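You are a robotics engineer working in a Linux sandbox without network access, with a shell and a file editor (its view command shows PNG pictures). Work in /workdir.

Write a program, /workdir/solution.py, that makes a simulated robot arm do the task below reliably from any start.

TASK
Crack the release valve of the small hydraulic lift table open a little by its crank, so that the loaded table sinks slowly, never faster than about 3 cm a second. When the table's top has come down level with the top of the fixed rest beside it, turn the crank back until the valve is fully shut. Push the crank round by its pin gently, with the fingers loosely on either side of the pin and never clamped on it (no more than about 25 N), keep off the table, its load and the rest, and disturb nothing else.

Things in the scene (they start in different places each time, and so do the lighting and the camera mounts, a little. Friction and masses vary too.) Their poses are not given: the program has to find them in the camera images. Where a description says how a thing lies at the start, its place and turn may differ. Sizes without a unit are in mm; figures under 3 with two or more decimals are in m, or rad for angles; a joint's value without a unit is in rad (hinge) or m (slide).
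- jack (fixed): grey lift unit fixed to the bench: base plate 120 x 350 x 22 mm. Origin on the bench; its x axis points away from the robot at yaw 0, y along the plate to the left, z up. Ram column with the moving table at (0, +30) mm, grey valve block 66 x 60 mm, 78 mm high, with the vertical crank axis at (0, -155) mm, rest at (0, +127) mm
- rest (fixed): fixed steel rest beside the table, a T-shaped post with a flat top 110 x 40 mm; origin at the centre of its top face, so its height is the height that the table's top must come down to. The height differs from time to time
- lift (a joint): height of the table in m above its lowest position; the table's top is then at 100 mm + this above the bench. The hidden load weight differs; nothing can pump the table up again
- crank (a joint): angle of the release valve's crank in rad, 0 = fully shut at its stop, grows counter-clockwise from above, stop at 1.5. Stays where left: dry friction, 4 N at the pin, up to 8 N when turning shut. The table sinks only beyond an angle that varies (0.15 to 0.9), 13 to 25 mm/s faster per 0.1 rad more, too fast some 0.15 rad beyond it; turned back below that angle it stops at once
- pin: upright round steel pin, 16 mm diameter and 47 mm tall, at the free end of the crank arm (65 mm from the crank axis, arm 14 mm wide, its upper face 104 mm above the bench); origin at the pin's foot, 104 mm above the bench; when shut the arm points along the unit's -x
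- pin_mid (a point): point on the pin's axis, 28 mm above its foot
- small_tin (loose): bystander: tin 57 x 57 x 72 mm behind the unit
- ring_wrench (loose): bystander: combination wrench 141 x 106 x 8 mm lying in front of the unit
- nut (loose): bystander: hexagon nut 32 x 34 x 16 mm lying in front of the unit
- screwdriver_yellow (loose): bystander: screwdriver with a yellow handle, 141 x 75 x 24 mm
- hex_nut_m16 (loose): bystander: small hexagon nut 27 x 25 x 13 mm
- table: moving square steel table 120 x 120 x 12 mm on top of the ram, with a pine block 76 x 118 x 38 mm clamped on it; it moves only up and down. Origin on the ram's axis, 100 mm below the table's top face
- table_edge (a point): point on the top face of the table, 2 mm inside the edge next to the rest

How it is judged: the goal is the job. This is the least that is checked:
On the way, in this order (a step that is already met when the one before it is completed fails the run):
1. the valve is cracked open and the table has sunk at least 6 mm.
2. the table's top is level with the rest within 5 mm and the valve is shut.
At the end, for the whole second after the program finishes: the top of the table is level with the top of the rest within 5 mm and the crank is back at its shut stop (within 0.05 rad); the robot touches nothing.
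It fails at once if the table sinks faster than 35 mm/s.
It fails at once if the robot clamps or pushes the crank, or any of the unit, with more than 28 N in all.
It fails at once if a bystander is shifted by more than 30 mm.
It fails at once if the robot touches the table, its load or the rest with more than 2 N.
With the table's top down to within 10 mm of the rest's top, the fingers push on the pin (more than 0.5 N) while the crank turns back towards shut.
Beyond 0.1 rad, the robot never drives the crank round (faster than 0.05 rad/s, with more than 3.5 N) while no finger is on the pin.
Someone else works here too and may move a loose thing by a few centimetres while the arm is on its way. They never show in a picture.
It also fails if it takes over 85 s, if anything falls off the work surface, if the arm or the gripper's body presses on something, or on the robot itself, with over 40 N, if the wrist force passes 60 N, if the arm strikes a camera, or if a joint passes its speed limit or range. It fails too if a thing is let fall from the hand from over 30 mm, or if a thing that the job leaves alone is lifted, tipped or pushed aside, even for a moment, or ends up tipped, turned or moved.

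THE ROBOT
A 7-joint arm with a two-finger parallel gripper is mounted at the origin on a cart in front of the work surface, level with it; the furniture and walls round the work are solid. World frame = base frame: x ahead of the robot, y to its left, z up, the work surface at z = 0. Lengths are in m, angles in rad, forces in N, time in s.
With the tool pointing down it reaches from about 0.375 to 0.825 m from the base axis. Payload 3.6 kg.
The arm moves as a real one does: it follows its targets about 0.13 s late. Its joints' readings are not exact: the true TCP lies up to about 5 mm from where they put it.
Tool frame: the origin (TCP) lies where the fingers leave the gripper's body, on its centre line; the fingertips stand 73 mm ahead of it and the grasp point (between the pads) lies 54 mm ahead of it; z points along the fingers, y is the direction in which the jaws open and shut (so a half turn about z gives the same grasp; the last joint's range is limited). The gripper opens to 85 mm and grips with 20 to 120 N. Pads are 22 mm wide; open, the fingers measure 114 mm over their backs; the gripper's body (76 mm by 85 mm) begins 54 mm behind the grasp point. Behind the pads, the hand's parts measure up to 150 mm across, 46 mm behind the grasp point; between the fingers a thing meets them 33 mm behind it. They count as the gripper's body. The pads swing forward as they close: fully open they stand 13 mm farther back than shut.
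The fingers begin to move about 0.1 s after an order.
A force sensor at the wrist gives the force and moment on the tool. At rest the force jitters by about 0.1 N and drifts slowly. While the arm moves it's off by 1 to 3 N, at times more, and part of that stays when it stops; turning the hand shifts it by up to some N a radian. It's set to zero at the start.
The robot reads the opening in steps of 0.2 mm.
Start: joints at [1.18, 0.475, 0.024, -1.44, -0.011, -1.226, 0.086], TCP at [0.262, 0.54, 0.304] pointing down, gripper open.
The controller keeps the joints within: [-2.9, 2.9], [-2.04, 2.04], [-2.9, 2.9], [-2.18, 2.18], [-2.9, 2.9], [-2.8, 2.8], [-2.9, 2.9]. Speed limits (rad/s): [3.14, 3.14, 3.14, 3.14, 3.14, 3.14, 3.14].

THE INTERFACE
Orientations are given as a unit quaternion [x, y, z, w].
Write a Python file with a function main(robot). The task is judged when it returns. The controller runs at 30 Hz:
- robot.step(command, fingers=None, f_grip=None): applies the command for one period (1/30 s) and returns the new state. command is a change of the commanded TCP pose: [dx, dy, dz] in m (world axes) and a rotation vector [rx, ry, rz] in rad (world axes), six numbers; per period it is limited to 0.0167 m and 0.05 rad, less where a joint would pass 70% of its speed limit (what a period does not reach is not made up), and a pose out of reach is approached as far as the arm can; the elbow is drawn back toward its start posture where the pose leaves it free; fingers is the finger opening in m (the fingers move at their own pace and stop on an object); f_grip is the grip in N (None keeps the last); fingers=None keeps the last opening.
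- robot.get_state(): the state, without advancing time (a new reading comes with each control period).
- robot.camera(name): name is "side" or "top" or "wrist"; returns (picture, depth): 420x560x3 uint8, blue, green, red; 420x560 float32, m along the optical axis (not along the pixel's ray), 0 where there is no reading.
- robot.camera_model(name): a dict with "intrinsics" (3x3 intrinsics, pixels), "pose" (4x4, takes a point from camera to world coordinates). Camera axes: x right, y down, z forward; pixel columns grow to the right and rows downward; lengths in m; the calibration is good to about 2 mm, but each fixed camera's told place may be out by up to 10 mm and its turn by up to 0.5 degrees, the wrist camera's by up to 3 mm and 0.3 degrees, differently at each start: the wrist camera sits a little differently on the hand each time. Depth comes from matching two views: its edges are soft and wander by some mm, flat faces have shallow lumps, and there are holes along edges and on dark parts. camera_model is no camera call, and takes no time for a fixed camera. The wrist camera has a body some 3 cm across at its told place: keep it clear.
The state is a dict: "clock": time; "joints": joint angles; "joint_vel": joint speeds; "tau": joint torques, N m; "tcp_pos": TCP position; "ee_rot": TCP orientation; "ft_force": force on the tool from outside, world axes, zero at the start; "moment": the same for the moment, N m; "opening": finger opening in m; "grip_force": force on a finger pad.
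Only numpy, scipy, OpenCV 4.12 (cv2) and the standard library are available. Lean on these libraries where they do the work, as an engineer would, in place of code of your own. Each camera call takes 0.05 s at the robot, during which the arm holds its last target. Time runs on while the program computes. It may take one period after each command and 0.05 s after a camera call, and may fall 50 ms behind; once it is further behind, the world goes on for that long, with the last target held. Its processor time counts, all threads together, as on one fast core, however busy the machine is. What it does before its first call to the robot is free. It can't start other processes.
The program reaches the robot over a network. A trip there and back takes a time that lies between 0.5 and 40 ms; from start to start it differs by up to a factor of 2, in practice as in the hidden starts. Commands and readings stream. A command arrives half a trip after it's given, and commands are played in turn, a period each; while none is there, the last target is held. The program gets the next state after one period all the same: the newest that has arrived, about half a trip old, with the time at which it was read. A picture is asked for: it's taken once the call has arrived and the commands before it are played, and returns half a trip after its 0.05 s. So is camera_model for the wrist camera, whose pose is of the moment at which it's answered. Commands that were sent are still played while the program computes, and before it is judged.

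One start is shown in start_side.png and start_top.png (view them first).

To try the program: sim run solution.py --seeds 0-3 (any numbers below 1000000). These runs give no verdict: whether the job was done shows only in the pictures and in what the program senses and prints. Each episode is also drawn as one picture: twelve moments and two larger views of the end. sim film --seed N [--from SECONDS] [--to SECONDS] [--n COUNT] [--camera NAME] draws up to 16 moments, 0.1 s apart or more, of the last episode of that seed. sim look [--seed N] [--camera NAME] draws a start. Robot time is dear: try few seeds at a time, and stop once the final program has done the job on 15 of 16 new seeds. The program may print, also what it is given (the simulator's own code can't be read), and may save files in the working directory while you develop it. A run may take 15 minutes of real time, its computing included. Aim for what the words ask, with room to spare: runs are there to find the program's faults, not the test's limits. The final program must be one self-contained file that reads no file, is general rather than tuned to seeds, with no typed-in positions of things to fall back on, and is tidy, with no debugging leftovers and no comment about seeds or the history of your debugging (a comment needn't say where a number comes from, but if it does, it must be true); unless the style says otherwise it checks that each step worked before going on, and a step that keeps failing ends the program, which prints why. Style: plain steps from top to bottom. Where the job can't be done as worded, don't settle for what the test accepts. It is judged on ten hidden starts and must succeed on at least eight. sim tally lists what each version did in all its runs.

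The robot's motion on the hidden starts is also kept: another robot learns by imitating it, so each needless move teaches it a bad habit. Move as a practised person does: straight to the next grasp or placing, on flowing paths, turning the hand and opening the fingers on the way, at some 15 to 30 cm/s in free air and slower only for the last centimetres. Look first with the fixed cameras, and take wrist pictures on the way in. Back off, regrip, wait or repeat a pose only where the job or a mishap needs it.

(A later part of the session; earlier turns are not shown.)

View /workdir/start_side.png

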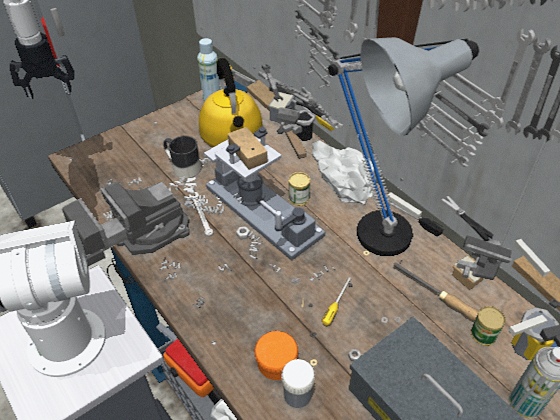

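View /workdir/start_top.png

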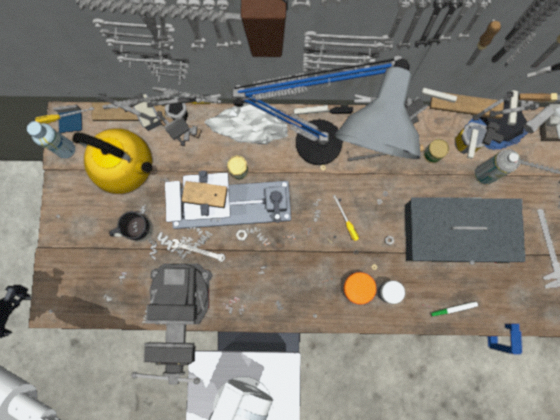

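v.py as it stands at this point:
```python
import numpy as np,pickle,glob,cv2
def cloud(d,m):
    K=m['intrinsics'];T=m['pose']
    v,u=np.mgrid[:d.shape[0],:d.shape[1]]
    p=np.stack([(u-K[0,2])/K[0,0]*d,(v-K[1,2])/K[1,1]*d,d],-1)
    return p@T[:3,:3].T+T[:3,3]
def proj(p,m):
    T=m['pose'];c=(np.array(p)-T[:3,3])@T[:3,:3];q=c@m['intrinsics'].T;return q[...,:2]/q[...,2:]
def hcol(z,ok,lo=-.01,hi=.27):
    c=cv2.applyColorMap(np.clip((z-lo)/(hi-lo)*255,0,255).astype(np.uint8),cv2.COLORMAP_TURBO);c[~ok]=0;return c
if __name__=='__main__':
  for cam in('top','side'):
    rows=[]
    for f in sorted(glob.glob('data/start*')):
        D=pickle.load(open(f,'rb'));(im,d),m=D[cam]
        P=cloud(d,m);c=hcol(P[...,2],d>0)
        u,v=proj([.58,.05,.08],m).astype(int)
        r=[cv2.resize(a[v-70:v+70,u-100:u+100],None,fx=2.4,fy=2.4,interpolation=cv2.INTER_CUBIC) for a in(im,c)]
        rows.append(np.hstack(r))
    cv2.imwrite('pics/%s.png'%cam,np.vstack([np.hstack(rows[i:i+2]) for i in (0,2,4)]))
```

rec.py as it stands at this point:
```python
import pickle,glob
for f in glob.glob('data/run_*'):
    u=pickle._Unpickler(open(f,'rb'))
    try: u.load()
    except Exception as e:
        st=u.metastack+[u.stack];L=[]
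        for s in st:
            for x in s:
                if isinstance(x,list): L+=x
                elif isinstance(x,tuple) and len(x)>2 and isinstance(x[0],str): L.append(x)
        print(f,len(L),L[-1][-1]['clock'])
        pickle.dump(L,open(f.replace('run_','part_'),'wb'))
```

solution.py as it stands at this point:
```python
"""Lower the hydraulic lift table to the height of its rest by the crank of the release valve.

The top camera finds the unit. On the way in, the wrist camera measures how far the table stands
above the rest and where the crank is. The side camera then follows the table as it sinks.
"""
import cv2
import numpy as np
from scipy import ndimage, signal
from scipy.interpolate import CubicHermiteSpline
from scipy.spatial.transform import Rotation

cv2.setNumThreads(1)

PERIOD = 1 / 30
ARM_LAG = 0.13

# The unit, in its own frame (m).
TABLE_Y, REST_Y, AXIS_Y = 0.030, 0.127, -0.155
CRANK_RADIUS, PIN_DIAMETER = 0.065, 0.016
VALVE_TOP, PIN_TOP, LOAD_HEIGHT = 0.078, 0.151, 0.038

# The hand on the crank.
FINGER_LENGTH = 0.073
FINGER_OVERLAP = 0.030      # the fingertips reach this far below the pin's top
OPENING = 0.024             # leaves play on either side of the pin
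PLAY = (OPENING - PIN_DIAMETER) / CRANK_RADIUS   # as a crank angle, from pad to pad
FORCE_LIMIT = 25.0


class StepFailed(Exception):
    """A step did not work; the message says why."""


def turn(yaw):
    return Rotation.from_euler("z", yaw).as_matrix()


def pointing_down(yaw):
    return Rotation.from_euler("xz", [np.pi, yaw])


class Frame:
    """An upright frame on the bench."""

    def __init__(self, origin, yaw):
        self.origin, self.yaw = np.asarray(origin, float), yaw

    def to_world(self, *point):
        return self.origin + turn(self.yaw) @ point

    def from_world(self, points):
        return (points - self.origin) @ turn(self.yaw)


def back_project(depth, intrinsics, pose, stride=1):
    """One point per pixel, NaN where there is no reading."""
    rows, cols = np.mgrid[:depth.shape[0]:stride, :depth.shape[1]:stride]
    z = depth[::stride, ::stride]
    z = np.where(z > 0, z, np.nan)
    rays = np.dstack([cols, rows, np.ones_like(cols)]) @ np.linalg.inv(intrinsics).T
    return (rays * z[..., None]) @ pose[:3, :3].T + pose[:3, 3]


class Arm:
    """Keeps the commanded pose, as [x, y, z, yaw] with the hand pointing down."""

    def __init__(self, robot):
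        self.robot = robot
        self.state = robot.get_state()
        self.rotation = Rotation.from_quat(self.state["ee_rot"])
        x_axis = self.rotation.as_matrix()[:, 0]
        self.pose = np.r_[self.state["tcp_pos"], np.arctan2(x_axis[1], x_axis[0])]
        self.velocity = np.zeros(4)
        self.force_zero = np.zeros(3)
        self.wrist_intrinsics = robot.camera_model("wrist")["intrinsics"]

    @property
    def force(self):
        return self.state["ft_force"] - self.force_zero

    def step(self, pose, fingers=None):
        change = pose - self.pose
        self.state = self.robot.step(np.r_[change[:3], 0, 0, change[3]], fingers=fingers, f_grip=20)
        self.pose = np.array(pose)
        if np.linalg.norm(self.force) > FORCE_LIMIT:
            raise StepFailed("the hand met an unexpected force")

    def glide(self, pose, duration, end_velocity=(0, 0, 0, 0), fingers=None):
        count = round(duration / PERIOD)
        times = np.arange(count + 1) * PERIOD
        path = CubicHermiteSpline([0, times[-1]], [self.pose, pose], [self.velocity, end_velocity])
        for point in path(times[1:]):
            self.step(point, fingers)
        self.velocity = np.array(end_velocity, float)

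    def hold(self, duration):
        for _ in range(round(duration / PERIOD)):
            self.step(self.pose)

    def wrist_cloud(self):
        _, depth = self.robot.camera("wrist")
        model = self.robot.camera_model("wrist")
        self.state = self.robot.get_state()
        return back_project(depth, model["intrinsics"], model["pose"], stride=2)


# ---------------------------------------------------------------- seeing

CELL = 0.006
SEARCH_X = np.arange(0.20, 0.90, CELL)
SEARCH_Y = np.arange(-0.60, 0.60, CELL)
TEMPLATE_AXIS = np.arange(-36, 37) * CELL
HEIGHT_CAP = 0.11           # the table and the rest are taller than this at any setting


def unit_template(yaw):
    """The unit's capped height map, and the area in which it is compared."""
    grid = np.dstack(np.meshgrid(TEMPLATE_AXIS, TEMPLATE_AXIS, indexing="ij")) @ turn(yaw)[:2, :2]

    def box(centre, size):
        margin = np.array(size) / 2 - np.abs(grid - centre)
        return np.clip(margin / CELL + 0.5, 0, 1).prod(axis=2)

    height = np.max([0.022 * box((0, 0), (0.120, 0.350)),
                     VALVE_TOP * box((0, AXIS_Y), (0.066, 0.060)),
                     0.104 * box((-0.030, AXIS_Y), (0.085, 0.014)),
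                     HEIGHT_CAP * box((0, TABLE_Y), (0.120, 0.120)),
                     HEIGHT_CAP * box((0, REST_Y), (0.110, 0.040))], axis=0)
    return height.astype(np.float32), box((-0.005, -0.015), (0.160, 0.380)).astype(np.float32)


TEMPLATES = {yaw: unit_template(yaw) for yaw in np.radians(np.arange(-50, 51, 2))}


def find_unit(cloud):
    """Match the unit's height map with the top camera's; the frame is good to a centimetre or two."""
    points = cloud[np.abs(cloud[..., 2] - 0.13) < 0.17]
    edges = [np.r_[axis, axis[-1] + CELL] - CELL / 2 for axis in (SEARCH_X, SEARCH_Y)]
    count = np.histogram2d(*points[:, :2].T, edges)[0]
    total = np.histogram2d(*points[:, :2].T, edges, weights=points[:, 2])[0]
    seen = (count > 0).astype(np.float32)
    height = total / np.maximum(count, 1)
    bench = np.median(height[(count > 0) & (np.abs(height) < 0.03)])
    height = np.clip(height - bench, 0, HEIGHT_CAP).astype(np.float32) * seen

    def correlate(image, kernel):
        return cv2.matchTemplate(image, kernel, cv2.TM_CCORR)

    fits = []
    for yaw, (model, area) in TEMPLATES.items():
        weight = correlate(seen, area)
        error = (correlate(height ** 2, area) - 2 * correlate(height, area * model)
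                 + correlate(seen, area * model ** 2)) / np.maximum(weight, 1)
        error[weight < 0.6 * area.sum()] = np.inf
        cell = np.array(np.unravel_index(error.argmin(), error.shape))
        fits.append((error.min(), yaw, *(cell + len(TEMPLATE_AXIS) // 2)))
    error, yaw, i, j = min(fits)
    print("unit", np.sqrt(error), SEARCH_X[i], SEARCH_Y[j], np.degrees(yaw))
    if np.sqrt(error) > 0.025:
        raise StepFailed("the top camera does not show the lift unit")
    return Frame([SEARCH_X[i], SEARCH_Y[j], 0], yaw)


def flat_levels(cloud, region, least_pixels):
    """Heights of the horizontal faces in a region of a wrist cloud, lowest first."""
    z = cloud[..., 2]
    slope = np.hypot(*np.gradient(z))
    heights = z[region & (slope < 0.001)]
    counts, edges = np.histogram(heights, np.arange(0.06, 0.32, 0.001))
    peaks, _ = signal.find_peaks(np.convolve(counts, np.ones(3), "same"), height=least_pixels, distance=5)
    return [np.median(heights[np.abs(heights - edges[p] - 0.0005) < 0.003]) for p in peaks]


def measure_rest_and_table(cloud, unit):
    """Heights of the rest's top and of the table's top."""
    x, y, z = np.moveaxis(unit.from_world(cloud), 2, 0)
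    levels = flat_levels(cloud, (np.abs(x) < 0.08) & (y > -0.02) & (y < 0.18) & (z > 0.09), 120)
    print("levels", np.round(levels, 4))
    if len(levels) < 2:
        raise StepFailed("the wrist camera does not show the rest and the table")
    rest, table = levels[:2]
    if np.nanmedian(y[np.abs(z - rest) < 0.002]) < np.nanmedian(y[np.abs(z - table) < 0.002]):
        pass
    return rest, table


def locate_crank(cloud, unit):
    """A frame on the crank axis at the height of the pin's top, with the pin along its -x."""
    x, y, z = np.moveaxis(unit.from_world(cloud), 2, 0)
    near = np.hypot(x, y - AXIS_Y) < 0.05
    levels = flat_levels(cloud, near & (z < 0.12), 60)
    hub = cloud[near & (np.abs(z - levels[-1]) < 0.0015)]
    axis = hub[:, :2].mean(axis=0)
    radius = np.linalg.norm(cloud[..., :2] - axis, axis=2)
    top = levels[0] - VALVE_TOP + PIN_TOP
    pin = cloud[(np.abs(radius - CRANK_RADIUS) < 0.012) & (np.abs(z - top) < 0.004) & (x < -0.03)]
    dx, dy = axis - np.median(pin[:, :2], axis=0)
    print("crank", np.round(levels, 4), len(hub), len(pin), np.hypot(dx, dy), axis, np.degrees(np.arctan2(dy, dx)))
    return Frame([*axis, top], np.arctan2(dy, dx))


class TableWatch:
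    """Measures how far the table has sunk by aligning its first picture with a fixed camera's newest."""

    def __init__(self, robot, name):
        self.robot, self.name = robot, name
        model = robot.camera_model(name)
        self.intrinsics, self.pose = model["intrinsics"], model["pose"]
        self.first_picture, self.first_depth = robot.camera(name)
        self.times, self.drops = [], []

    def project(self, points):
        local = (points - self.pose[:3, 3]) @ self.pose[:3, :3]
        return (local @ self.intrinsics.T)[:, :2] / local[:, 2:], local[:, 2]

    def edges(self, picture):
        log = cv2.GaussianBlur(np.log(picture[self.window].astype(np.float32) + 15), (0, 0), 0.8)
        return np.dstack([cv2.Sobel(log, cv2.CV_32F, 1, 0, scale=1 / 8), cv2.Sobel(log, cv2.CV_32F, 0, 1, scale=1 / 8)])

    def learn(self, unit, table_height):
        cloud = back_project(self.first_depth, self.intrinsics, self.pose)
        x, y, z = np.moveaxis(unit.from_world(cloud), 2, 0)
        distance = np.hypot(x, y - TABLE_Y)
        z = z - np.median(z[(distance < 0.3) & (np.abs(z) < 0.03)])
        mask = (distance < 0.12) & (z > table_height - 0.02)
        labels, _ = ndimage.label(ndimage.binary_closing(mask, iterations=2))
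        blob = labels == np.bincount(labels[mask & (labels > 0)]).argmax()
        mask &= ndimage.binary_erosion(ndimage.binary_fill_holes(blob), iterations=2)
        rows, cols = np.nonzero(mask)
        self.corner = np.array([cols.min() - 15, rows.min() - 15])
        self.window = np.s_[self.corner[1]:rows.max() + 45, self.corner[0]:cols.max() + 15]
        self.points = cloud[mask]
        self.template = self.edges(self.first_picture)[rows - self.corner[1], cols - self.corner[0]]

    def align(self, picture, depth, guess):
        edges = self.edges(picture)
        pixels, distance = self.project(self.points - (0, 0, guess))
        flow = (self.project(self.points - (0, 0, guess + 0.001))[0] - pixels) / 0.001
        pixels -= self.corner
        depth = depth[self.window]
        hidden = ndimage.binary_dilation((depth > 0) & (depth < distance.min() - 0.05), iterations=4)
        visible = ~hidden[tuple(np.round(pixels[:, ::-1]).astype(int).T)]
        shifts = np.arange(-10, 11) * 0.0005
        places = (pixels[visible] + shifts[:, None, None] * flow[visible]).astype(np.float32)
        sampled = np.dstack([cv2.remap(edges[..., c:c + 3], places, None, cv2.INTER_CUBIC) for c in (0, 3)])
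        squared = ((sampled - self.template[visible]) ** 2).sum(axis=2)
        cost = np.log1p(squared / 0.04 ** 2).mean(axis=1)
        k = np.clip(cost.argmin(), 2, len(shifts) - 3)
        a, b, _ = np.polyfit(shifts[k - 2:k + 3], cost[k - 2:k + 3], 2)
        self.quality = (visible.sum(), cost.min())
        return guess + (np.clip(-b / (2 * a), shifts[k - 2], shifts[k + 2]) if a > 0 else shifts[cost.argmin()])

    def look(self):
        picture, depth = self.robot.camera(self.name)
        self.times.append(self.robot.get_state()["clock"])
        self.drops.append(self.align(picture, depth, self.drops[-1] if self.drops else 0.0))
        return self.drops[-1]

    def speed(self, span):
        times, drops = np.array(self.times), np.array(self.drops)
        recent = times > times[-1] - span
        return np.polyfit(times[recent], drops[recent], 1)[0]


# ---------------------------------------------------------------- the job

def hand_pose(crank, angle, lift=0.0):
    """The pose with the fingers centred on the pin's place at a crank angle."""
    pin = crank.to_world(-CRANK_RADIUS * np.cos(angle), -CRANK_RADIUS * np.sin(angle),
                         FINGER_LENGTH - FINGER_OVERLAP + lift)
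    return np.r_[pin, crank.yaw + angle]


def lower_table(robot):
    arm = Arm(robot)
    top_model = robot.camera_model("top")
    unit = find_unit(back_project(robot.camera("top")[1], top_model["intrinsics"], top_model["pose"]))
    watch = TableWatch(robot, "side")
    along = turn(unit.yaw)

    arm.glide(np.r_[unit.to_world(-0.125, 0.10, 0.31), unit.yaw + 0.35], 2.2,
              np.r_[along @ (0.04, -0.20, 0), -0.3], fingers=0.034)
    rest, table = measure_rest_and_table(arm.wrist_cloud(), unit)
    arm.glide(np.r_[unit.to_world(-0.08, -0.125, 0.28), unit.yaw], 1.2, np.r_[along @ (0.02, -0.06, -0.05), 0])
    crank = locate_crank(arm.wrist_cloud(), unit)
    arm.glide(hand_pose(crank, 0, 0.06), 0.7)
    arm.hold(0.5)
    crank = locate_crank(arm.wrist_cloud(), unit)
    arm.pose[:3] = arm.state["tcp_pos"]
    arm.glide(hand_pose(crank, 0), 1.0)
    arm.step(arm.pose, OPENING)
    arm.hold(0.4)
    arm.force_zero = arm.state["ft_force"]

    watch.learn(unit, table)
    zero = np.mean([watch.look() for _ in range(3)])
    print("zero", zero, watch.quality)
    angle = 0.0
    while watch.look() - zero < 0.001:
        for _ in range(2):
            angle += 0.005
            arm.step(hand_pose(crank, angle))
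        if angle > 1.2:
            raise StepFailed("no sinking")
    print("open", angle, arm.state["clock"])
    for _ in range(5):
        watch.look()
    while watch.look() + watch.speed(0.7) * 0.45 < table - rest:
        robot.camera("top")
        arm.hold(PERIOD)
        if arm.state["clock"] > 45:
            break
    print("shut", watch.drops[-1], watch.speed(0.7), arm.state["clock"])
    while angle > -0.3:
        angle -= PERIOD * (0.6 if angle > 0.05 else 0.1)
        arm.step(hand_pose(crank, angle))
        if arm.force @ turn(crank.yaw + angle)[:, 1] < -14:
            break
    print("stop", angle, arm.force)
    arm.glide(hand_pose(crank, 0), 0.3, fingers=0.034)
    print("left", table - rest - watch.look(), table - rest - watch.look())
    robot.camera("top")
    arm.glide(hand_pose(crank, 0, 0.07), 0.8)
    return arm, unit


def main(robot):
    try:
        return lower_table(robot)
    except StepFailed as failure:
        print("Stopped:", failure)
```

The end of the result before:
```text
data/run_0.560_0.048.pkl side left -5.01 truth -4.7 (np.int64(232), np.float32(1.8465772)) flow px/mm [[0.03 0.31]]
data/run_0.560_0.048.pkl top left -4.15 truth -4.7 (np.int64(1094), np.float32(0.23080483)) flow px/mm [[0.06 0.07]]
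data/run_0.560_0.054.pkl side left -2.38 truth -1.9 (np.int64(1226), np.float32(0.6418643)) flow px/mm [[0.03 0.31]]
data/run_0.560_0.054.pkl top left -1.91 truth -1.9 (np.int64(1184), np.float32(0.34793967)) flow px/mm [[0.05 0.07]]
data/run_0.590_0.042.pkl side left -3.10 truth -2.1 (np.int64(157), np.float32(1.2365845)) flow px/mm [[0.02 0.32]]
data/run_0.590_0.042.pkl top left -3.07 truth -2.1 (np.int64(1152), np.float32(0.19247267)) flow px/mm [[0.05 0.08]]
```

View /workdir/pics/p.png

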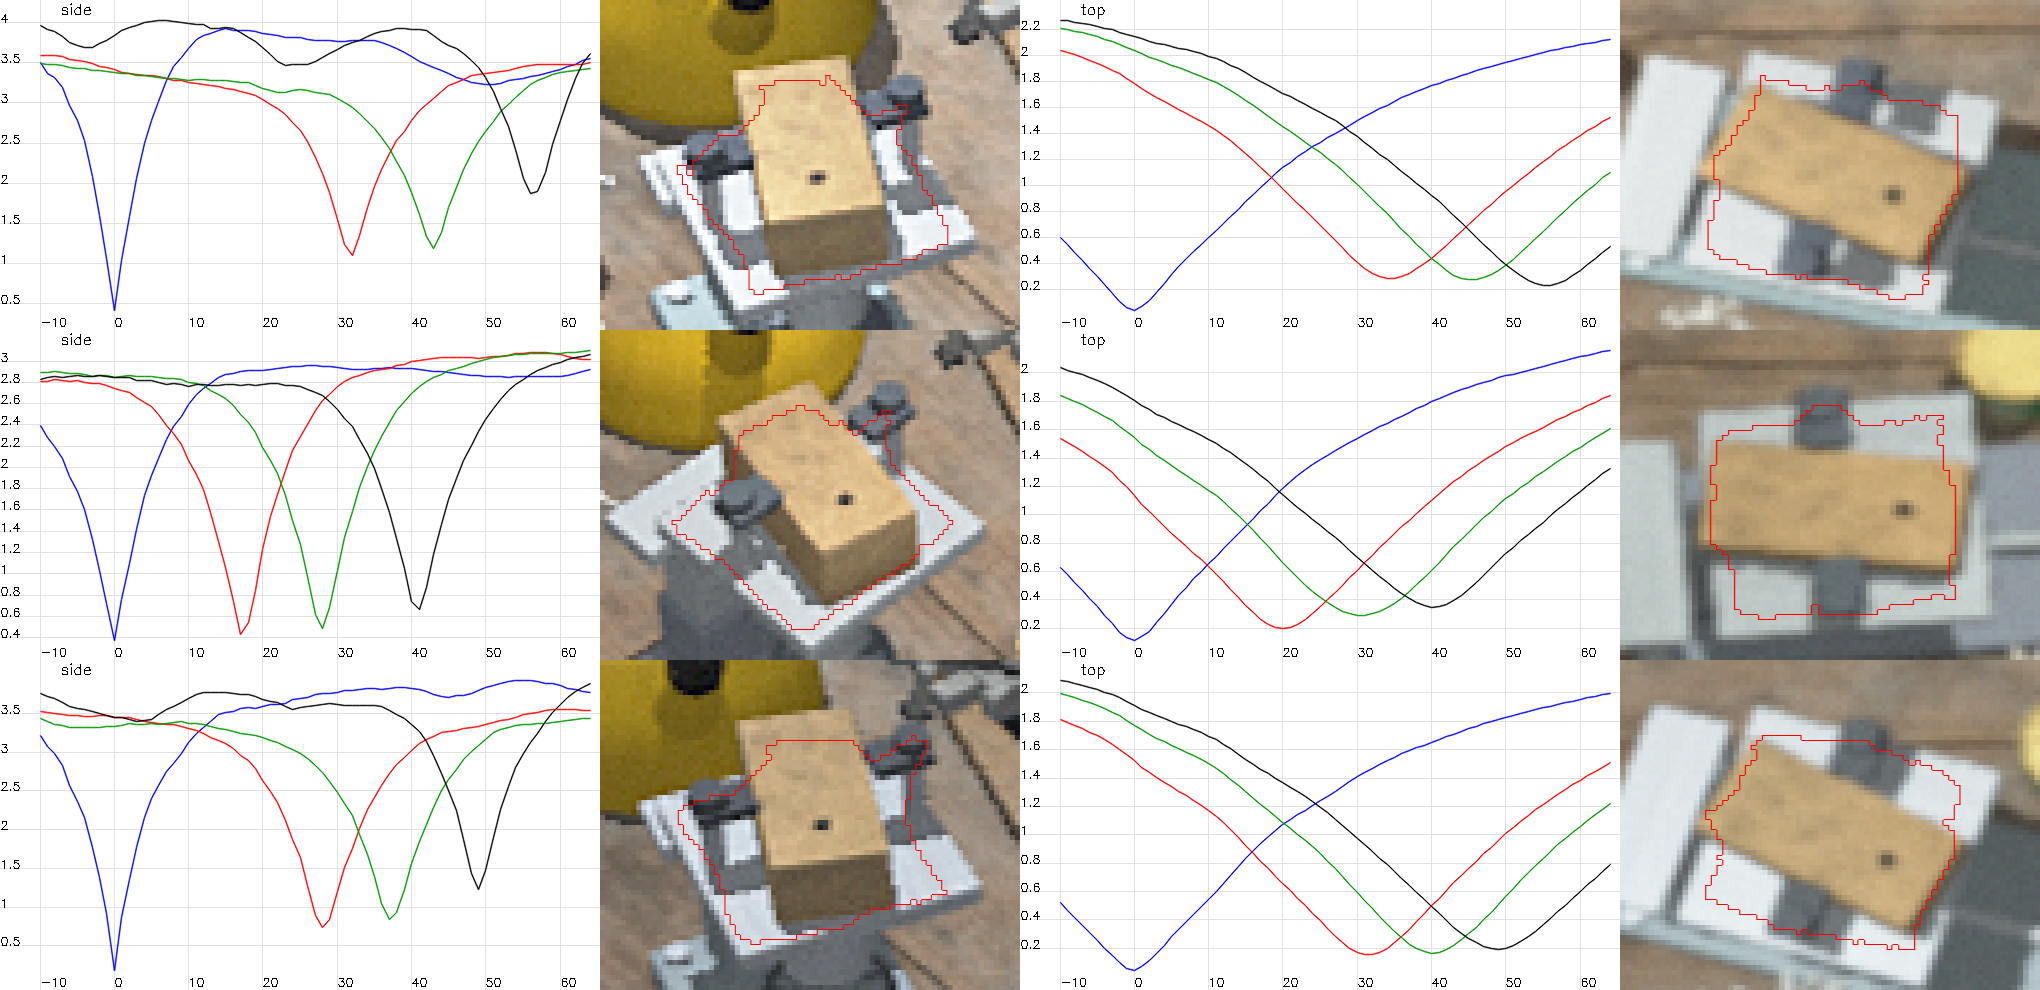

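```bash
cd /workdir; cp solution.py old1.py; cat > solution.py <<'E'
"""Lower the hydraulic lift table to the height of its rest, by the crank of the release valve.

The top camera finds the unit. On the way in, the wrist camera measures how far the table stands
above the rest, and where the crank is. The side camera follows the table while it sinks.
Lengths are in m, angles in rad, forces in N, times in s.
"""
import cv2
import numpy as np
from scipy import ndimage, signal
from scipy.interpolate import CubicHermiteSpline
from scipy.spatial.transform import Rotation, Slerp

cv2.setNumThreads(1)

PERIOD = 1 / 30
CAMERA_TIME = 0.05
TRIES = 3

# The unit, in its own frame.
TABLE_Y, REST_Y, AXIS_Y = 0.030, 0.127, -0.155
VALVE_TOP, PIN_TOP, LOAD_HEIGHT = 0.078, 0.151, 0.038
CRANK_RADIUS, PIN_DIAMETER = 0.065, 0.016

# The hand.
FINGER_LENGTH = 0.073
FINGER_OVERLAP = 0.033       # how far the fingertips reach below the pin's top
WIDE, LOOSE = 0.036, 0.022   # finger openings: for passing over the pin, and for turning it
LIGHT_GRIP = 20.0
PLAY = (LOOSE - PIN_DIAMETER) / CRANK_RADIUS   # the pin's play between the pads, as a crank angle
BUMP_FORCE = 10.0            # in free air
CRANK_FORCE_LIMIT = 22.0

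# Working the valve.
OPEN_STEP = 0.008            # per period, two periods between pictures
MAX_ANGLE = 1.2
FIRST_SAG = 0.0004           # a drop of this much shows that the valve has cracked
LEAST_SPEED = 0.005          # a slower table gets the valve opened a touch more
SHUT_RATE, SEAT_RATE = 0.9, 0.15
SHUT_DELAY = 0.39            # the table sinks for this long after the last picture
SEAT_FORCE = 12.0            # more than the crank's friction
LEVEL_TOLERANCE = 0.004


class StepFailed(Exception):
    """A step did not work; the message says why."""


class Bumped(StepFailed):
    """The wrist force passed the limit set for a move."""


def retry(step):
    """Run a step until it works, at most TRIES times."""
    for _ in range(TRIES - 1):
        try:
            return step()
        except StepFailed as failure:
            print("Trying again:", failure)
    return step()


# ------------------------------------------------------------------ geometry

def turn(yaw):
    return Rotation.from_euler("z", yaw).as_matrix()


class Frame:
    """An upright frame."""

    def __init__(self, origin, yaw):
        self.origin, self.yaw = np.asarray(origin, float), yaw

    def to_world(self, *point):
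        return self.origin + turn(self.yaw) @ point

    def from_world(self, points):
        return (points - self.origin) @ turn(self.yaw)


def back_project(depth, intrinsics, pose, stride=1):
    """One world point per pixel, NaN where there is no reading."""
    rows, cols = np.mgrid[:depth.shape[0]:stride, :depth.shape[1]:stride]
    z = depth[::stride, ::stride]
    z = np.where(z > 0, z, np.nan)
    rays = np.dstack([cols, rows, np.ones_like(cols)]) @ np.linalg.inv(intrinsics).T
    return (rays * z[..., None]) @ pose[:3, :3].T + pose[:3, 3]


def pose_matrix(position, rotation):
    return np.block([[rotation.as_matrix(), position[:, None]], [np.zeros(3), 1]])


# ------------------------------------------------------------------ the arm

class Arm:
    """Moves the downward-pointing hand. A pose is [x, y, z, yaw]."""

    def __init__(self, robot):
        self.robot = robot
        model = robot.camera_model("wrist")
        self.state = robot.get_state()
        tool = pose_matrix(self.state["tcp_pos"], Rotation.from_quat(self.state["ee_rot"]))
        self.camera_intrinsics = model["intrinsics"]
        self.camera_in_tool = np.linalg.inv(tool) @ model["pose"]
        self.pose = np.r_[tool[:3, 3], np.arctan2(tool[1, 0], tool[0, 0])]
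        self.velocity = np.zeros(4)
        self.force_zero = np.zeros(3)

    @property
    def force(self):
        return self.state["ft_force"] - self.force_zero

    def step(self, pose, fingers=None, force_limit=np.inf):
        change = pose - self.pose
        self.state = self.robot.step(np.r_[change[:3], 0, 0, change[3]], fingers, LIGHT_GRIP)
        self.pose, self.velocity = pose, np.zeros(4)
        if np.linalg.norm(self.force) > force_limit:
            raise Bumped(f"the hand met a force of {np.linalg.norm(self.force):.0f} N")

    def glide(self, pose, duration, end_velocity=(0, 0, 0, 0), fingers=None, force_limit=BUMP_FORCE):
        """A smooth move that takes over the velocity with which the last one ended."""
        times = np.arange(round(duration / PERIOD) + 1) * PERIOD
        path = CubicHermiteSpline(times[[0, -1]], [self.pose, pose], [self.velocity, end_velocity])
        for point in path(times[1:]):
            self.step(point, fingers, force_limit)
        self.velocity = np.array(end_velocity, float)

    def wrist_cloud(self):
        """The wrist camera's points, placed by where the moving hand was as the picture was taken."""
        before = self.robot.get_state()
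        _, depth = self.robot.camera("wrist")
        after = self.state = self.robot.get_state()
        share = np.clip(1 - CAMERA_TIME / max(after["clock"] - before["clock"], CAMERA_TIME), 0, 1)
        position = before["tcp_pos"] + share * (after["tcp_pos"] - before["tcp_pos"])
        rotation = Slerp([0, 1], Rotation.from_quat([before["ee_rot"], after["ee_rot"]]))(share)
        pose = pose_matrix(position, rotation) @ self.camera_in_tool
        return back_project(depth, self.camera_intrinsics, pose, stride=2)


# ------------------------------------------------------------------ finding things

CELL = 0.006
SEARCH_X, SEARCH_Y = np.arange(0.20, 0.90, CELL), np.arange(-0.60, 0.60, CELL)
TEMPLATE_AXIS = np.arange(-36, 37) * CELL
HEIGHT_CAP = 0.11            # capping the heights hides the unknown ones of table and rest


def unit_template(yaw):
    """The unit's capped height map, and the area over which it is compared."""
    grid = np.dstack(np.meshgrid(TEMPLATE_AXIS, TEMPLATE_AXIS, indexing="ij")) @ turn(yaw)[:2, :2]

    def box(centre, size):
        margin = np.array(size) / 2 - np.abs(grid - centre)
        return np.clip(margin / CELL + 0.5, 0, 1).prod(axis=2).astype(np.float32)

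    height = np.max([0.022 * box((0, 0), (0.120, 0.350)),              # base plate
                     VALVE_TOP * box((0, AXIS_Y), (0.066, 0.060)),
                     0.104 * box((-0.030, AXIS_Y), (0.085, 0.014)),    # crank arm
                     HEIGHT_CAP * box((0, TABLE_Y), (0.120, 0.120)),
                     HEIGHT_CAP * box((0, REST_Y), (0.110, 0.040))], axis=0)
    return height, box((-0.005, -0.015), (0.160, 0.380))


TEMPLATES = {yaw: unit_template(yaw) for yaw in np.radians(np.arange(-50, 51, 2))}


def find_unit(robot):
    """The unit's frame, good to a centimetre or two, and the rough height of the load's top."""
    model = robot.camera_model("top")
    cloud = back_project(robot.camera("top")[1], model["intrinsics"], model["pose"])
    points = cloud[(cloud[..., 2] > -0.04) & (cloud[..., 2] < 0.35)]
    points[:, 2] -= np.median(points[points[:, 2] < 0.03, 2])
    edges = [np.r_[axis, axis[-1] + CELL] - CELL / 2 for axis in (SEARCH_X, SEARCH_Y)]
    count = np.histogram2d(*points[:, :2].T, edges)[0]
    total = np.histogram2d(*points[:, :2].T, edges, weights=points[:, 2])[0]
    seen = (count > 0).astype(np.float32)
    height = np.clip(total / np.maximum(count, 1), 0, HEIGHT_CAP).astype(np.float32)

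    def correlate(image, kernel):
        return cv2.matchTemplate(image, kernel, cv2.TM_CCORR)

    fits = []
    for yaw, (shape, area) in TEMPLATES.items():
        weight = correlate(seen, area)
        error = (correlate(height ** 2, area) - 2 * correlate(height, area * shape)
                 + correlate(seen, area * shape ** 2)) / np.maximum(weight, 1)
        error[weight < 0.6 * area.sum()] = np.inf
        corner = np.array(np.unravel_index(error.argmin(), error.shape))
        fits.append((error.min(), yaw, *(corner + len(TEMPLATE_AXIS) // 2)))
    error, yaw, i, j = min(fits)
    if np.sqrt(error) > 0.028:
        raise StepFailed("the top camera does not show the lift unit")
    unit = Frame([SEARCH_X[i], SEARCH_Y[j], 0], yaw)
    x, y, z = unit.from_world(points).T
    return unit, np.percentile(z[np.hypot(x, y - TABLE_Y) < 0.04], 70)


def flat_levels(cloud, region, least_points):
    """Heights of the horizontal faces in a region of a wrist cloud, lowest first."""
    z = cloud[..., 2]
    heights = z[region & (np.hypot(*np.gradient(z)) < 0.001)]
    counts, edges = np.histogram(heights, np.arange(0.06, 0.32, 0.001))
    peaks, _ = signal.find_peaks(np.convolve(counts, np.ones(3), "same"), height=least_points, distance=5)
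    return [np.median(heights[np.abs(heights - edges[peak] - 0.0005) < 0.003]) for peak in peaks]


def measure_rest_and_table(cloud, unit, load_top):
    """Heights of the rest's top and of the table's top: the two lowest faces up there."""
    x, y, z = np.moveaxis(unit.from_world(cloud), 2, 0)
    levels = flat_levels(cloud, (np.abs(x) < 0.08) & (y > -0.02) & (y < 0.18) & (z > 0.09), 120)
    if len(levels) < 2 or abs(levels[1] + LOAD_HEIGHT - load_top) > 0.02:
        raise StepFailed("the wrist camera does not show both the rest and the table")
    return levels[:2]


def locate_crank(cloud, unit):
    """A frame on the crank's axis, level with the pin's top, with the pin along its -x."""
    x, y, z = np.moveaxis(unit.from_world(cloud), 2, 0)
    on_valve = (np.hypot(x, y - AXIS_Y) < 0.05) & (z < 0.125)
    levels = flat_levels(cloud, on_valve, 60)
    if len(levels) < 2 or abs(levels[0] - VALVE_TOP) > 0.012:
        raise StepFailed("the wrist camera does not show the valve block and the crank's hub")
    axis = cloud[on_valve & (np.abs(z - levels[-1]) < 0.0015)][:, :2].mean(axis=0)
    top = levels[0] - VALVE_TOP + PIN_TOP
    radius = np.linalg.norm(cloud[..., :2] - axis, axis=2)
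    pin = cloud[(np.abs(radius - CRANK_RADIUS) < 0.012) & (np.abs(z - top) < 0.004) & (x < -0.03)]
    if len(pin) < 30:
        raise StepFailed("the wrist camera does not show the crank's pin")
    dx, dy = axis - np.median(pin[:, :2], axis=0)
    return Frame([*axis, top], np.arctan2(dy, dx))


class TableWatch:
    """Measures the table's drop by aligning the side camera's newest picture with its first."""

    SHIFTS = np.arange(-8, 25) * 0.0005   # drops tried, relative to the last one

    def __init__(self, robot):
        self.robot = robot
        model = robot.camera_model("side")
        self.intrinsics, self.pose = model["intrinsics"], model["pose"]
        self.first_picture, self.first_depth = robot.camera("side")
        self.times, self.drops = [], []
        self.window = self.corner = self.points = self.template = None

    def project(self, drop):
        """Pixels (within the window) and depths of the table's points after a drop."""
        local = (self.points - (0, 0, drop) - self.pose[:3, 3]) @ self.pose[:3, :3]
        return (local @ self.intrinsics.T)[:, :2] / local[:, 2:] - self.corner, local[:, 2]

    def edges(self, picture):
        """Both gradients of the log picture, which do not depend on how bright the light is."""
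        log = cv2.GaussianBlur(np.log(picture[self.window].astype(np.float32) + 15), (0, 0), 0.8)
        return [cv2.Sobel(log, cv2.CV_32F, *order, scale=1 / 8) for order in ((1, 0), (0, 1))]

    def learn(self, unit, table_top):
        """Pick the pixels of the table and its load from the first picture."""
        cloud = back_project(self.first_depth, self.intrinsics, self.pose)
        x, y, z = np.moveaxis(unit.from_world(cloud), 2, 0)
        distance = np.hypot(x, y - TABLE_Y)
        bench = np.median(z[(distance < 0.3) & (np.abs(z) < 0.03)])
        mask = (distance < 0.12) & (z - bench > table_top - 0.02)
        if mask.sum() < 500:
            raise StepFailed("the side camera does not show the table")
        labels, _ = ndimage.label(ndimage.binary_closing(mask, iterations=2))
        blob = labels == np.bincount(labels[labels > 0]).argmax()
        mask &= ndimage.binary_erosion(ndimage.binary_fill_holes(blob))
        rows, cols = np.nonzero(mask)
        self.corner = np.maximum([cols.min() - 15, rows.min() - 15], 0)
        self.window = np.s_[self.corner[1]:rows.max() + 45, self.corner[0]:cols.max() + 15]
        self.points = cloud[mask]
        self.template = np.dstack(self.edges(self.first_picture))[mask[self.window]]

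    def measure(self):
        picture, depth = self.robot.camera("side")
        guess = self.drops[-1] if self.drops else 0.0
        pixels, distance = self.project(guess)
        flow = (self.project(guess + 0.001)[0] - pixels) / 0.001
        depth = depth[self.window]
        arm = ndimage.binary_dilation((depth > 0) & (depth < distance.min() - 0.05), iterations=4)
        visible = ~ndimage.map_coordinates(arm, pixels.T[::-1], order=0, cval=True)
        if visible.sum() < 40:
            raise StepFailed("the arm hides the table from the side camera")
        places = (pixels[visible] + self.SHIFTS[:, None, None] * flow[visible]).astype(np.float32)
        sampled = np.dstack([cv2.remap(edge, places, None, cv2.INTER_CUBIC) for edge in self.edges(picture)])
        squared = ((sampled - self.template[visible]) ** 2).sum(axis=2)
        cost = np.log1p(squared / 0.04 ** 2).mean(axis=1)   # forgives moving shadows
        best = cost.argmin()
        if not 0 < best < len(cost) - 1 or np.ptp(cost) < 0.2:
            raise StepFailed("the side camera has lost the table")
        left, middle, right = cost[best - 1:best + 2]
        best += 0.5 * (left - right) / (left - 2 * middle + right)
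        return guess + np.interp(best, np.arange(len(cost)), self.SHIFTS)

    def look(self):
        """Take a picture and return the drop so far."""
        self.drops.append(retry(self.measure))
        self.times.append(self.robot.get_state()["clock"])
        return self.drops[-1]

    def speed(self, span=0.5):
        """The sinking speed over the last moments."""
        count = max(2, np.count_nonzero(np.array(self.times) > self.times[-1] - span))
        return np.polyfit(self.times[-count:], self.drops[-count:], 1)[0]


# ------------------------------------------------------------------ working the crank

class Crank:
    """The hand at the crank. It goes round the axis with its jaws across the crank arm."""

    def __init__(self, arm, frame):
        self.arm, self.frame = arm, frame
        self.angle = 0.0   # commanded; the arm yields, so under load the hand trails it

    def hand_pose(self, angle, lift=0.0):
        place = self.frame.to_world(-CRANK_RADIUS * np.cos(angle), -CRANK_RADIUS * np.sin(angle),
                                    FINGER_LENGTH - FINGER_OVERLAP + lift)
        return np.r_[place, self.frame.yaw + angle]

    def hand_angle(self):
        x, y, _ = self.frame.from_world(self.arm.state["tcp_pos"])
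        return np.arctan2(-y, -x)

    def shutting_force(self):
        return -self.arm.force @ turn(self.frame.yaw + self.angle)[:, 1]

    def turn_by(self, change, periods=1, force_limit=CRANK_FORCE_LIMIT):
        for _ in range(periods):
            self.angle += change / periods
            self.arm.step(self.hand_pose(self.angle), force_limit=force_limit)


def straddle_pin(arm, unit):
    """Find the crank and come down with a finger on either side of its pin."""
    crank = Crank(arm, locate_crank(arm.wrist_cloud(), unit))
    start = arm.pose
    try:
        arm.glide(crank.hand_pose(0, lift=FINGER_OVERLAP + 0.008), 0.6, (0, 0, -0.07, 0))
        arm.glide(crank.hand_pose(0), 0.8)
    except Bumped:
        arm.glide(crank.hand_pose(0, lift=FINGER_OVERLAP + 0.02), 0.5, force_limit=np.inf)
        arm.glide(start, 0.6, force_limit=np.inf)
        raise
    arm.glide(arm.pose, 0.1, fingers=LOOSE)
    arm.force_zero = arm.state["ft_force"]
    return crank


def crack_valve(crank, watch):
    """Creep the crank open until the table is seen to give."""
    standing = np.mean([watch.look() for _ in range(2)])
    while watch.look() < standing + FIRST_SAG:
        if crank.angle > MAX_ANGLE:
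            raise StepFailed("the table does not sink with the crank turned open")
        crank.turn_by(2 * OPEN_STEP, periods=2)


def let_sink(crank, watch, goal):
    """Keep the table sinking slowly, and return when it is time to shut the valve."""
    last_turn, slack = watch.times[-1], 0.0
    while watch.look() + SHUT_DELAY * watch.speed() < goal:
        if watch.times[-1] - last_turn < 0.7:
            continue
        if crank.angle > MAX_ANGLE:
            raise StepFailed("the table has stopped short of the rest's height")
        if watch.speed() < (LEAST_SPEED if slack == 0 else LEAST_SPEED / 4):
            crank.turn_by(slack + 0.02, periods=3)
            last_turn, slack = watch.times[-1], 0.0
        elif slack < PLAY:
            # Bring the other finger up to the pin, so that shutting takes effect promptly.
            crank.turn_by(-0.025, periods=2)
            slack += 0.025


def shut_valve(crank):
    """Turn back briskly, seat the crank gently on its stop, and ease off."""
    angles = [crank.hand_angle()] * 4
    try:
        while not (crank.shutting_force() > SEAT_FORCE and angles[-4] - angles[-1] < 0.005):
            if crank.angle < -0.5:
                raise StepFailed("the crank's stop was not felt")
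            crank.turn_by(-PERIOD * np.clip(8 * (crank.angle + 0.09), SEAT_RATE, SHUT_RATE))
            angles.append(crank.hand_angle())
    finally:
        crank.turn_by(angles[-1] + 0.01 - crank.angle, periods=8, force_limit=np.inf)
    if angles[-1] > 0.03:
        raise StepFailed("the crank sticks short of its stop")


def lower_to(crank, watch, goal):
    """One opening and shutting of the valve. Returns how far the table is still above the goal."""
    try:
        crack_valve(crank, watch)
        let_sink(crank, watch, goal)
    finally:
        retry(lambda: shut_valve(crank))
    return goal - watch.look()


# ------------------------------------------------------------------ the job

def lower_table(robot):
    arm = Arm(robot)

    # 1. Look with the fixed cameras while the arm is out of their way.
    unit, load_top = retry(lambda: find_unit(robot))
    watch = TableWatch(robot)
    heading = turn(unit.yaw)

    # 2. Sweep along the front of the unit, measuring the rest and the table in passing.
    passing = unit.to_world(-0.120, 0.095, load_top + FINGER_LENGTH + 0.035)
    arm.glide(np.r_[passing, unit.yaw + 0.35], np.linalg.norm(passing - arm.pose[:3]) / 0.21,
              np.r_[heading @ (0.04, -0.22, 0), -0.3], fingers=WIDE)
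    rest_top, table_top = retry(lambda: measure_rest_and_table(arm.wrist_cloud(), unit, load_top))
    goal = table_top - rest_top

    # 3. Go on to the crank and put the fingers loosely round its pin.
    arm.glide(np.r_[unit.to_world(-0.095, -0.125, PIN_TOP + FINGER_LENGTH + 0.055), unit.yaw], 1.2,
              np.r_[heading @ (0.02, -0.08, -0.06), 0])
    crank = retry(lambda: straddle_pin(arm, unit))

    # 4. Crack the valve, let the table sink, and shut it; again only if the table stopped too high.
    try:
        watch.learn(unit, table_top)
        for _ in range(TRIES):
            left = lower_to(crank, watch, goal)
            if left < LEVEL_TOLERANCE:
                break
    # 5. Lift the hand off the pin, whatever came of it.
    finally:
        arm.glide(crank.hand_pose(0, lift=FINGER_OVERLAP + 0.03), 0.8, fingers=WIDE, force_limit=np.inf)

    # 6. Check the result.
    if abs(left) > LEVEL_TOLERANCE:
        raise StepFailed(f"the table's top stopped {1000 * left:+.1f} mm from the rest's")
    crank_angle = retry(lambda: locate_crank(arm.wrist_cloud(), unit)).yaw - crank.frame.yaw
    if crank_angle > 0.05:
        raise StepFailed(f"the crank stands {crank_angle:.2f} rad open")
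    print(f"Done: the valve is shut and the table's top is {1000 * left:+.1f} mm from the rest's.")


def main(robot):
    try:
        lower_table(robot)
    except StepFailed as failure:
        print("Stopped:", failure)
E
cat > devtail.py <<'E'

# ---- development wrapper
import pickle, os
class Tap:
    def __init__(s,r): s.r=r;s.log=[];s.seen=set()
    def get_state(s): return s.r.get_state()
    def step(s,c,fingers=None,f_grip=None):
        st=s.r.step(c,fingers=fingers,f_grip=f_grip);s.log.append(('step',np.array(c),st));return st
    def camera(s,n):
        a=s.r.get_state();im=s.r.camera(n);keep=im
        if n!='wrist' and n in s.seen:
            m=s.r.camera_model(n);T=m['pose'];q=m['intrinsics']@((_G['find_unit'][0][0].to_world(0,.03,.18)-T[:3,3])@T[:3,:3]);u,v=(q[:2]/q[2]).astype(int)
            w=np.s_[v-60:v+65,u-60:u+60];keep=(im[0][w].copy(),im[1][w].copy(),w)
        s.seen.add(n)
        s.log.append(('cam',n,keep,a,s.r.get_state()));return im
    def camera_model(s,n):
        m=s.r.camera_model(n);s.log.append(('model',n,m,s.r.get_state()));return m
_main=main
_G={};_A={};_T={};_R=[]
def _wrap(n):
    f=globals()[n]
    def g(*a):
        _A[n]=a;r=f(*a);_G.setdefault(n,[]).append(r);_T[n]=_R[0].get_state()['clock']
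        if n=='let_sink': _A['cut']=(a[1].drops[-1],a[1].speed(),a[0].hand_angle())
        if n=='shut_valve': _A['stop']=a[0].angle-.01
        return r
    globals()[n]=g
for _n in('find_unit','measure_rest_and_table','locate_crank','straddle_pin','crack_valve','let_sink','shut_valve','lower_to'): _wrap(_n)
def main(robot):
    t=Tap(robot);_R.append(robot);unit=None
    try:
        _main(t)
        unit,lt=_G['find_unit'][0];r,tb=_G['measure_rest_and_table'][0];w=_A['crack_valve'][1];cut=_A['cut']
        print('unit',unit.origin[:2].round(3),round(np.degrees(unit.yaw)),'loadtop-err %.1f rest %.1f table %.1f'%((lt-tb-.038)*1e3,r*1e3,tb*1e3),'axis in unit',(unit.from_world(_G['locate_crank'][0].origin)*1e3).round(1),'yaws',[round(c.yaw-unit.yaw,3) for c in _G['locate_crank']])
        print('times',{k[:6]:round(v,1) for k,v in _T.items()})
        T,D=np.array(w.times),np.array(w.drops);v=(D[4:]-D[:-4])/(T[4:]-T[:-4])
        pre=D[T<_T['crack_valve']-.6]
        print('open %.2f speed %.1f vmax %.1f delay %.2f stop %.3f idle-noise %.2f..%.2f'%(cut[2],cut[1]*1e3,v.max()*1e3,(D[-1]-cut[0])/cut[1],_A['stop'],pre.min()*1e3,pre.max()*1e3),'cam %.3f'%np.median([l[4]['clock']-l[3]['clock'] for l in t.log if l[0]=='cam']))
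        s=robot.get_state()
        for k in range(8): s=robot.step(np.zeros(6))
        if s['tcp_pos'][2]<.235: return
        p=s['tcp_pos'].copy();X=Rotation.from_quat(s['ee_rot']).as_matrix()[:,0];yw=np.arctan2(X[1],X[0])
        for q,y2,n in ((unit.to_world(-.10,-.15,.30),unit.yaw,18),(unit.to_world(-.11,.08,.32),unit.yaw,30)):
            for k in np.diff(.5-.5*np.cos(np.linspace(0,np.pi,n))): robot.step(np.r_[(q-p)*k,0,0,(y2-yw)*k])
            p,yw=q,y2
            for k in range(10): robot.step(np.zeros(6))
            d=robot.camera('wrist')[1];m=robot.camera_model('wrist');U=unit.from_world(back_project(d,m['intrinsics'],m['pose']))
            x,y,z=np.moveaxis(U,2,0)
            if n==18:
                z0=np.median(z[(np.hypot(x,y-AXIS_Y)<.04)&(abs(z-.078)<.01)])
                k=(np.hypot(x,y-AXIS_Y)<.07)&(abs(z-z0)<.002);r=cv2.minAreaRect(U[k][:,:2].astype(np.float32))
                k=(np.hypot(x,y-AXIS_Y)<.1)&(abs(z-z0-.073)<.004)&(x<-.03);v=np.array(r[0])-np.median(U[k][:,:2],0)
                ca=np.arctan2(v[1],v[0])-np.radians((r[2]+45)%90-45)
        ok=(abs(x)<.06)&(z>.09)
        zr=np.median(z[ok&(abs(y-.125)<.010)]);b=z[ok&(y>.0)&(y<.07)]
        h,e=np.histogram(b,np.arange(zr-.02,zr+.02,.001));zt=np.median(b[abs(b-e[h.argmax()]-.0005)<.002])
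        print('REMEASURED table-rest %.1f mm, crank %.3f'%((zt-zr)*1000,ca))
    finally:
        tag='%.3f_%.3f'%tuple(_G['find_unit'][0][0].origin[:2]) if _G else str(os.getpid())
        pickle.dump(t.log,open('data/new_%s.pkl'%tag,'wb'));print('log',tag)
E
cat > t2.py <<'E'
from v import *
import solution as S,old1 as O,time,a2
a2.S=O
for f in sorted(glob.glob('data/run_*')):
    L=pickle.load(open(f,'rb'))
    fr={n:[l for l in L if l[0]=='cam' and l[1]==n] for n in('top','side','wrist')}
    class R:
        k=dict(top=0,side=0,wrist=0);s=L[0][-1]
        def camera_model(s,n): return [l[2] for l in L if l[0]=='model' and l[1]==n][0]
        def get_state(s): return s.s
        def camera(s,n):
            l=fr[n][s.k[n]];s.k[n]+=1;s.s=l[-1]
            if len(l[2])==2: return l[2]
            a,d=fr[n][0][2][0].copy(),fr[n][0][2][1].copy();a[l[2][2]]=l[2][0];d[l[2][2]]=l[2][1];return a,d
    r=R();arm=S.Arm(r);u,lt=S.find_unit(r);w=S.TableWatch(r)
    r.s=fr['wrist'][0][3];t=time.process_time();rest,tb=S.measure_rest_and_table(arm.wrist_cloud(),u,lt);print(u.origin,u.yaw,lt,rest,tb,time.process_time()-t)
    for i in(1,2):
        r.s=fr['wrist'][i][3];t=time.process_time();c=S.locate_crank(arm.wrist_cloud(),u);print(c.origin,c.yaw,time.process_time()-t)
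    t=time.process_time();w.learn(u,tb);print('learn',time.process_time()-t);t=time.process_time()
    while r.k['side']<len(fr['side']): w.look()
    print((time.process_time()-t)/len(w.drops),np.round(np.array(w.drops)*1e3,2),'left',(tb-rest-w.drops[-1])*1e3)
E
python3 t2.py
```

```text
[0.56 0.05 0.  ] -0.2792526803190927 0.21505168133961694 0.12537142361879616 0.17667764458427548 0.08066057500000046
[ 0.51 -0.11  0.15] -0.28902072518980865 0.09544030600000042
[ 0.51 -0.11  0.15] -0.2764397527072219 0.09539191499999955
learn 0.20841986399999968
0.005996610133333332 [-0.02 -0.01 -0.03 -0.04 -0.01 -0.02 -0.03 -0.02 -0.01 -0.02 -0.04 -0.04 -0.02 -0.03 -0.01  0.01 -0.03 -0.03 -0.04 -0.03 -0.01 -0.01  0.03  0.05  0.04  0.04  0.07  0.05  0.03  0.1   0.11  0.07  0.05
  0.1   0.1   0.08  0.01  0.07  0.04  0.07  0.02  0.06  0.05  0.07  0.04  0.07  0.06  0.05  0.04  0.07  0.03  0.07  0.03  0.99  2.65  8.75 10.38 12.6  14.59 16.46 18.79 20.79 23.3  25.39 27.4  29.71
 31.85 34.2  35.98 38.41 40.68 42.85 44.99 47.2  56.23] left -4.925825446009821
[0.55 0.05 0.  ] 0.03490658503988659 0.21434845454047036 0.14017043945998925 0.17852119776235348 0.0568163850000003
[ 0.57 -0.12  0.15] 0.05692587055843172 0.09763330899999989
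[ 0.57 -0.12  0.15] 0.06996950304934765 0.11044710699999971
learn 0.1485869829999995
0.01382057340677966 [-0.02 -0.04 -0.04 -0.04 -0.04 -0.05 -0.04 -0.05 -0.04 -0.03 -0.04 -0.03 -0.04 -0.03 -0.04 -0.05 -0.04 -0.04 -0.05 -0.02 -0.01 -0.    0.01  0.01  0.02  0.02  0.03  0.05  0.04  0.04  0.03  0.02  0.02
  0.03  0.04  0.01  0.    0.   -0.    0.    0.    0.01  0.02  0.03  0.77  2.69  9.   10.98 13.15 15.26 17.2  19.38 21.42 23.6  25.79 27.85 30.   32.11 40.65] left -2.3016300768718483
[0.59 0.04 0.  ] -0.2792526803190927 0.2203835373969646 0.1366640460037062 0.18248052707000068 0.03803344700000011
[ 0.53 -0.11  0.15] -0.302646950548004 0.06020731200000018
[ 0.53 -0.11  0.15] -0.290135674543196 0.06296868699999969
learn 0.16995117700000062
0.006258947155844158 [ 0.02  0.03  0.04  0.06  0.02  0.03  0.02  0.03  0.05  0.01  0.02  0.04  0.04 -0.    0.    0.    0.02  0.02  0.03  0.06  0.    0.02  0.05  0.01  0.05  0.01  0.03  0.02  0.04  0.06 -0.01  0.01  0.04
  0.04  0.03  0.06  0.03  0.06  0.03  0.04  0.05  0.02  0.04  0.04  0.07  0.02  0.01  0.03  0.05  0.04  0.03  0.05  0.02  0.07  0.52  2.14  7.11  8.8  10.25 12.16 13.7  15.55 17.34 19.18 20.84 22.87
 24.83 26.35 28.19 29.97 31.83 33.55 35.34 37.22 39.04 40.79 48.94] left -3.1278192042866886
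```

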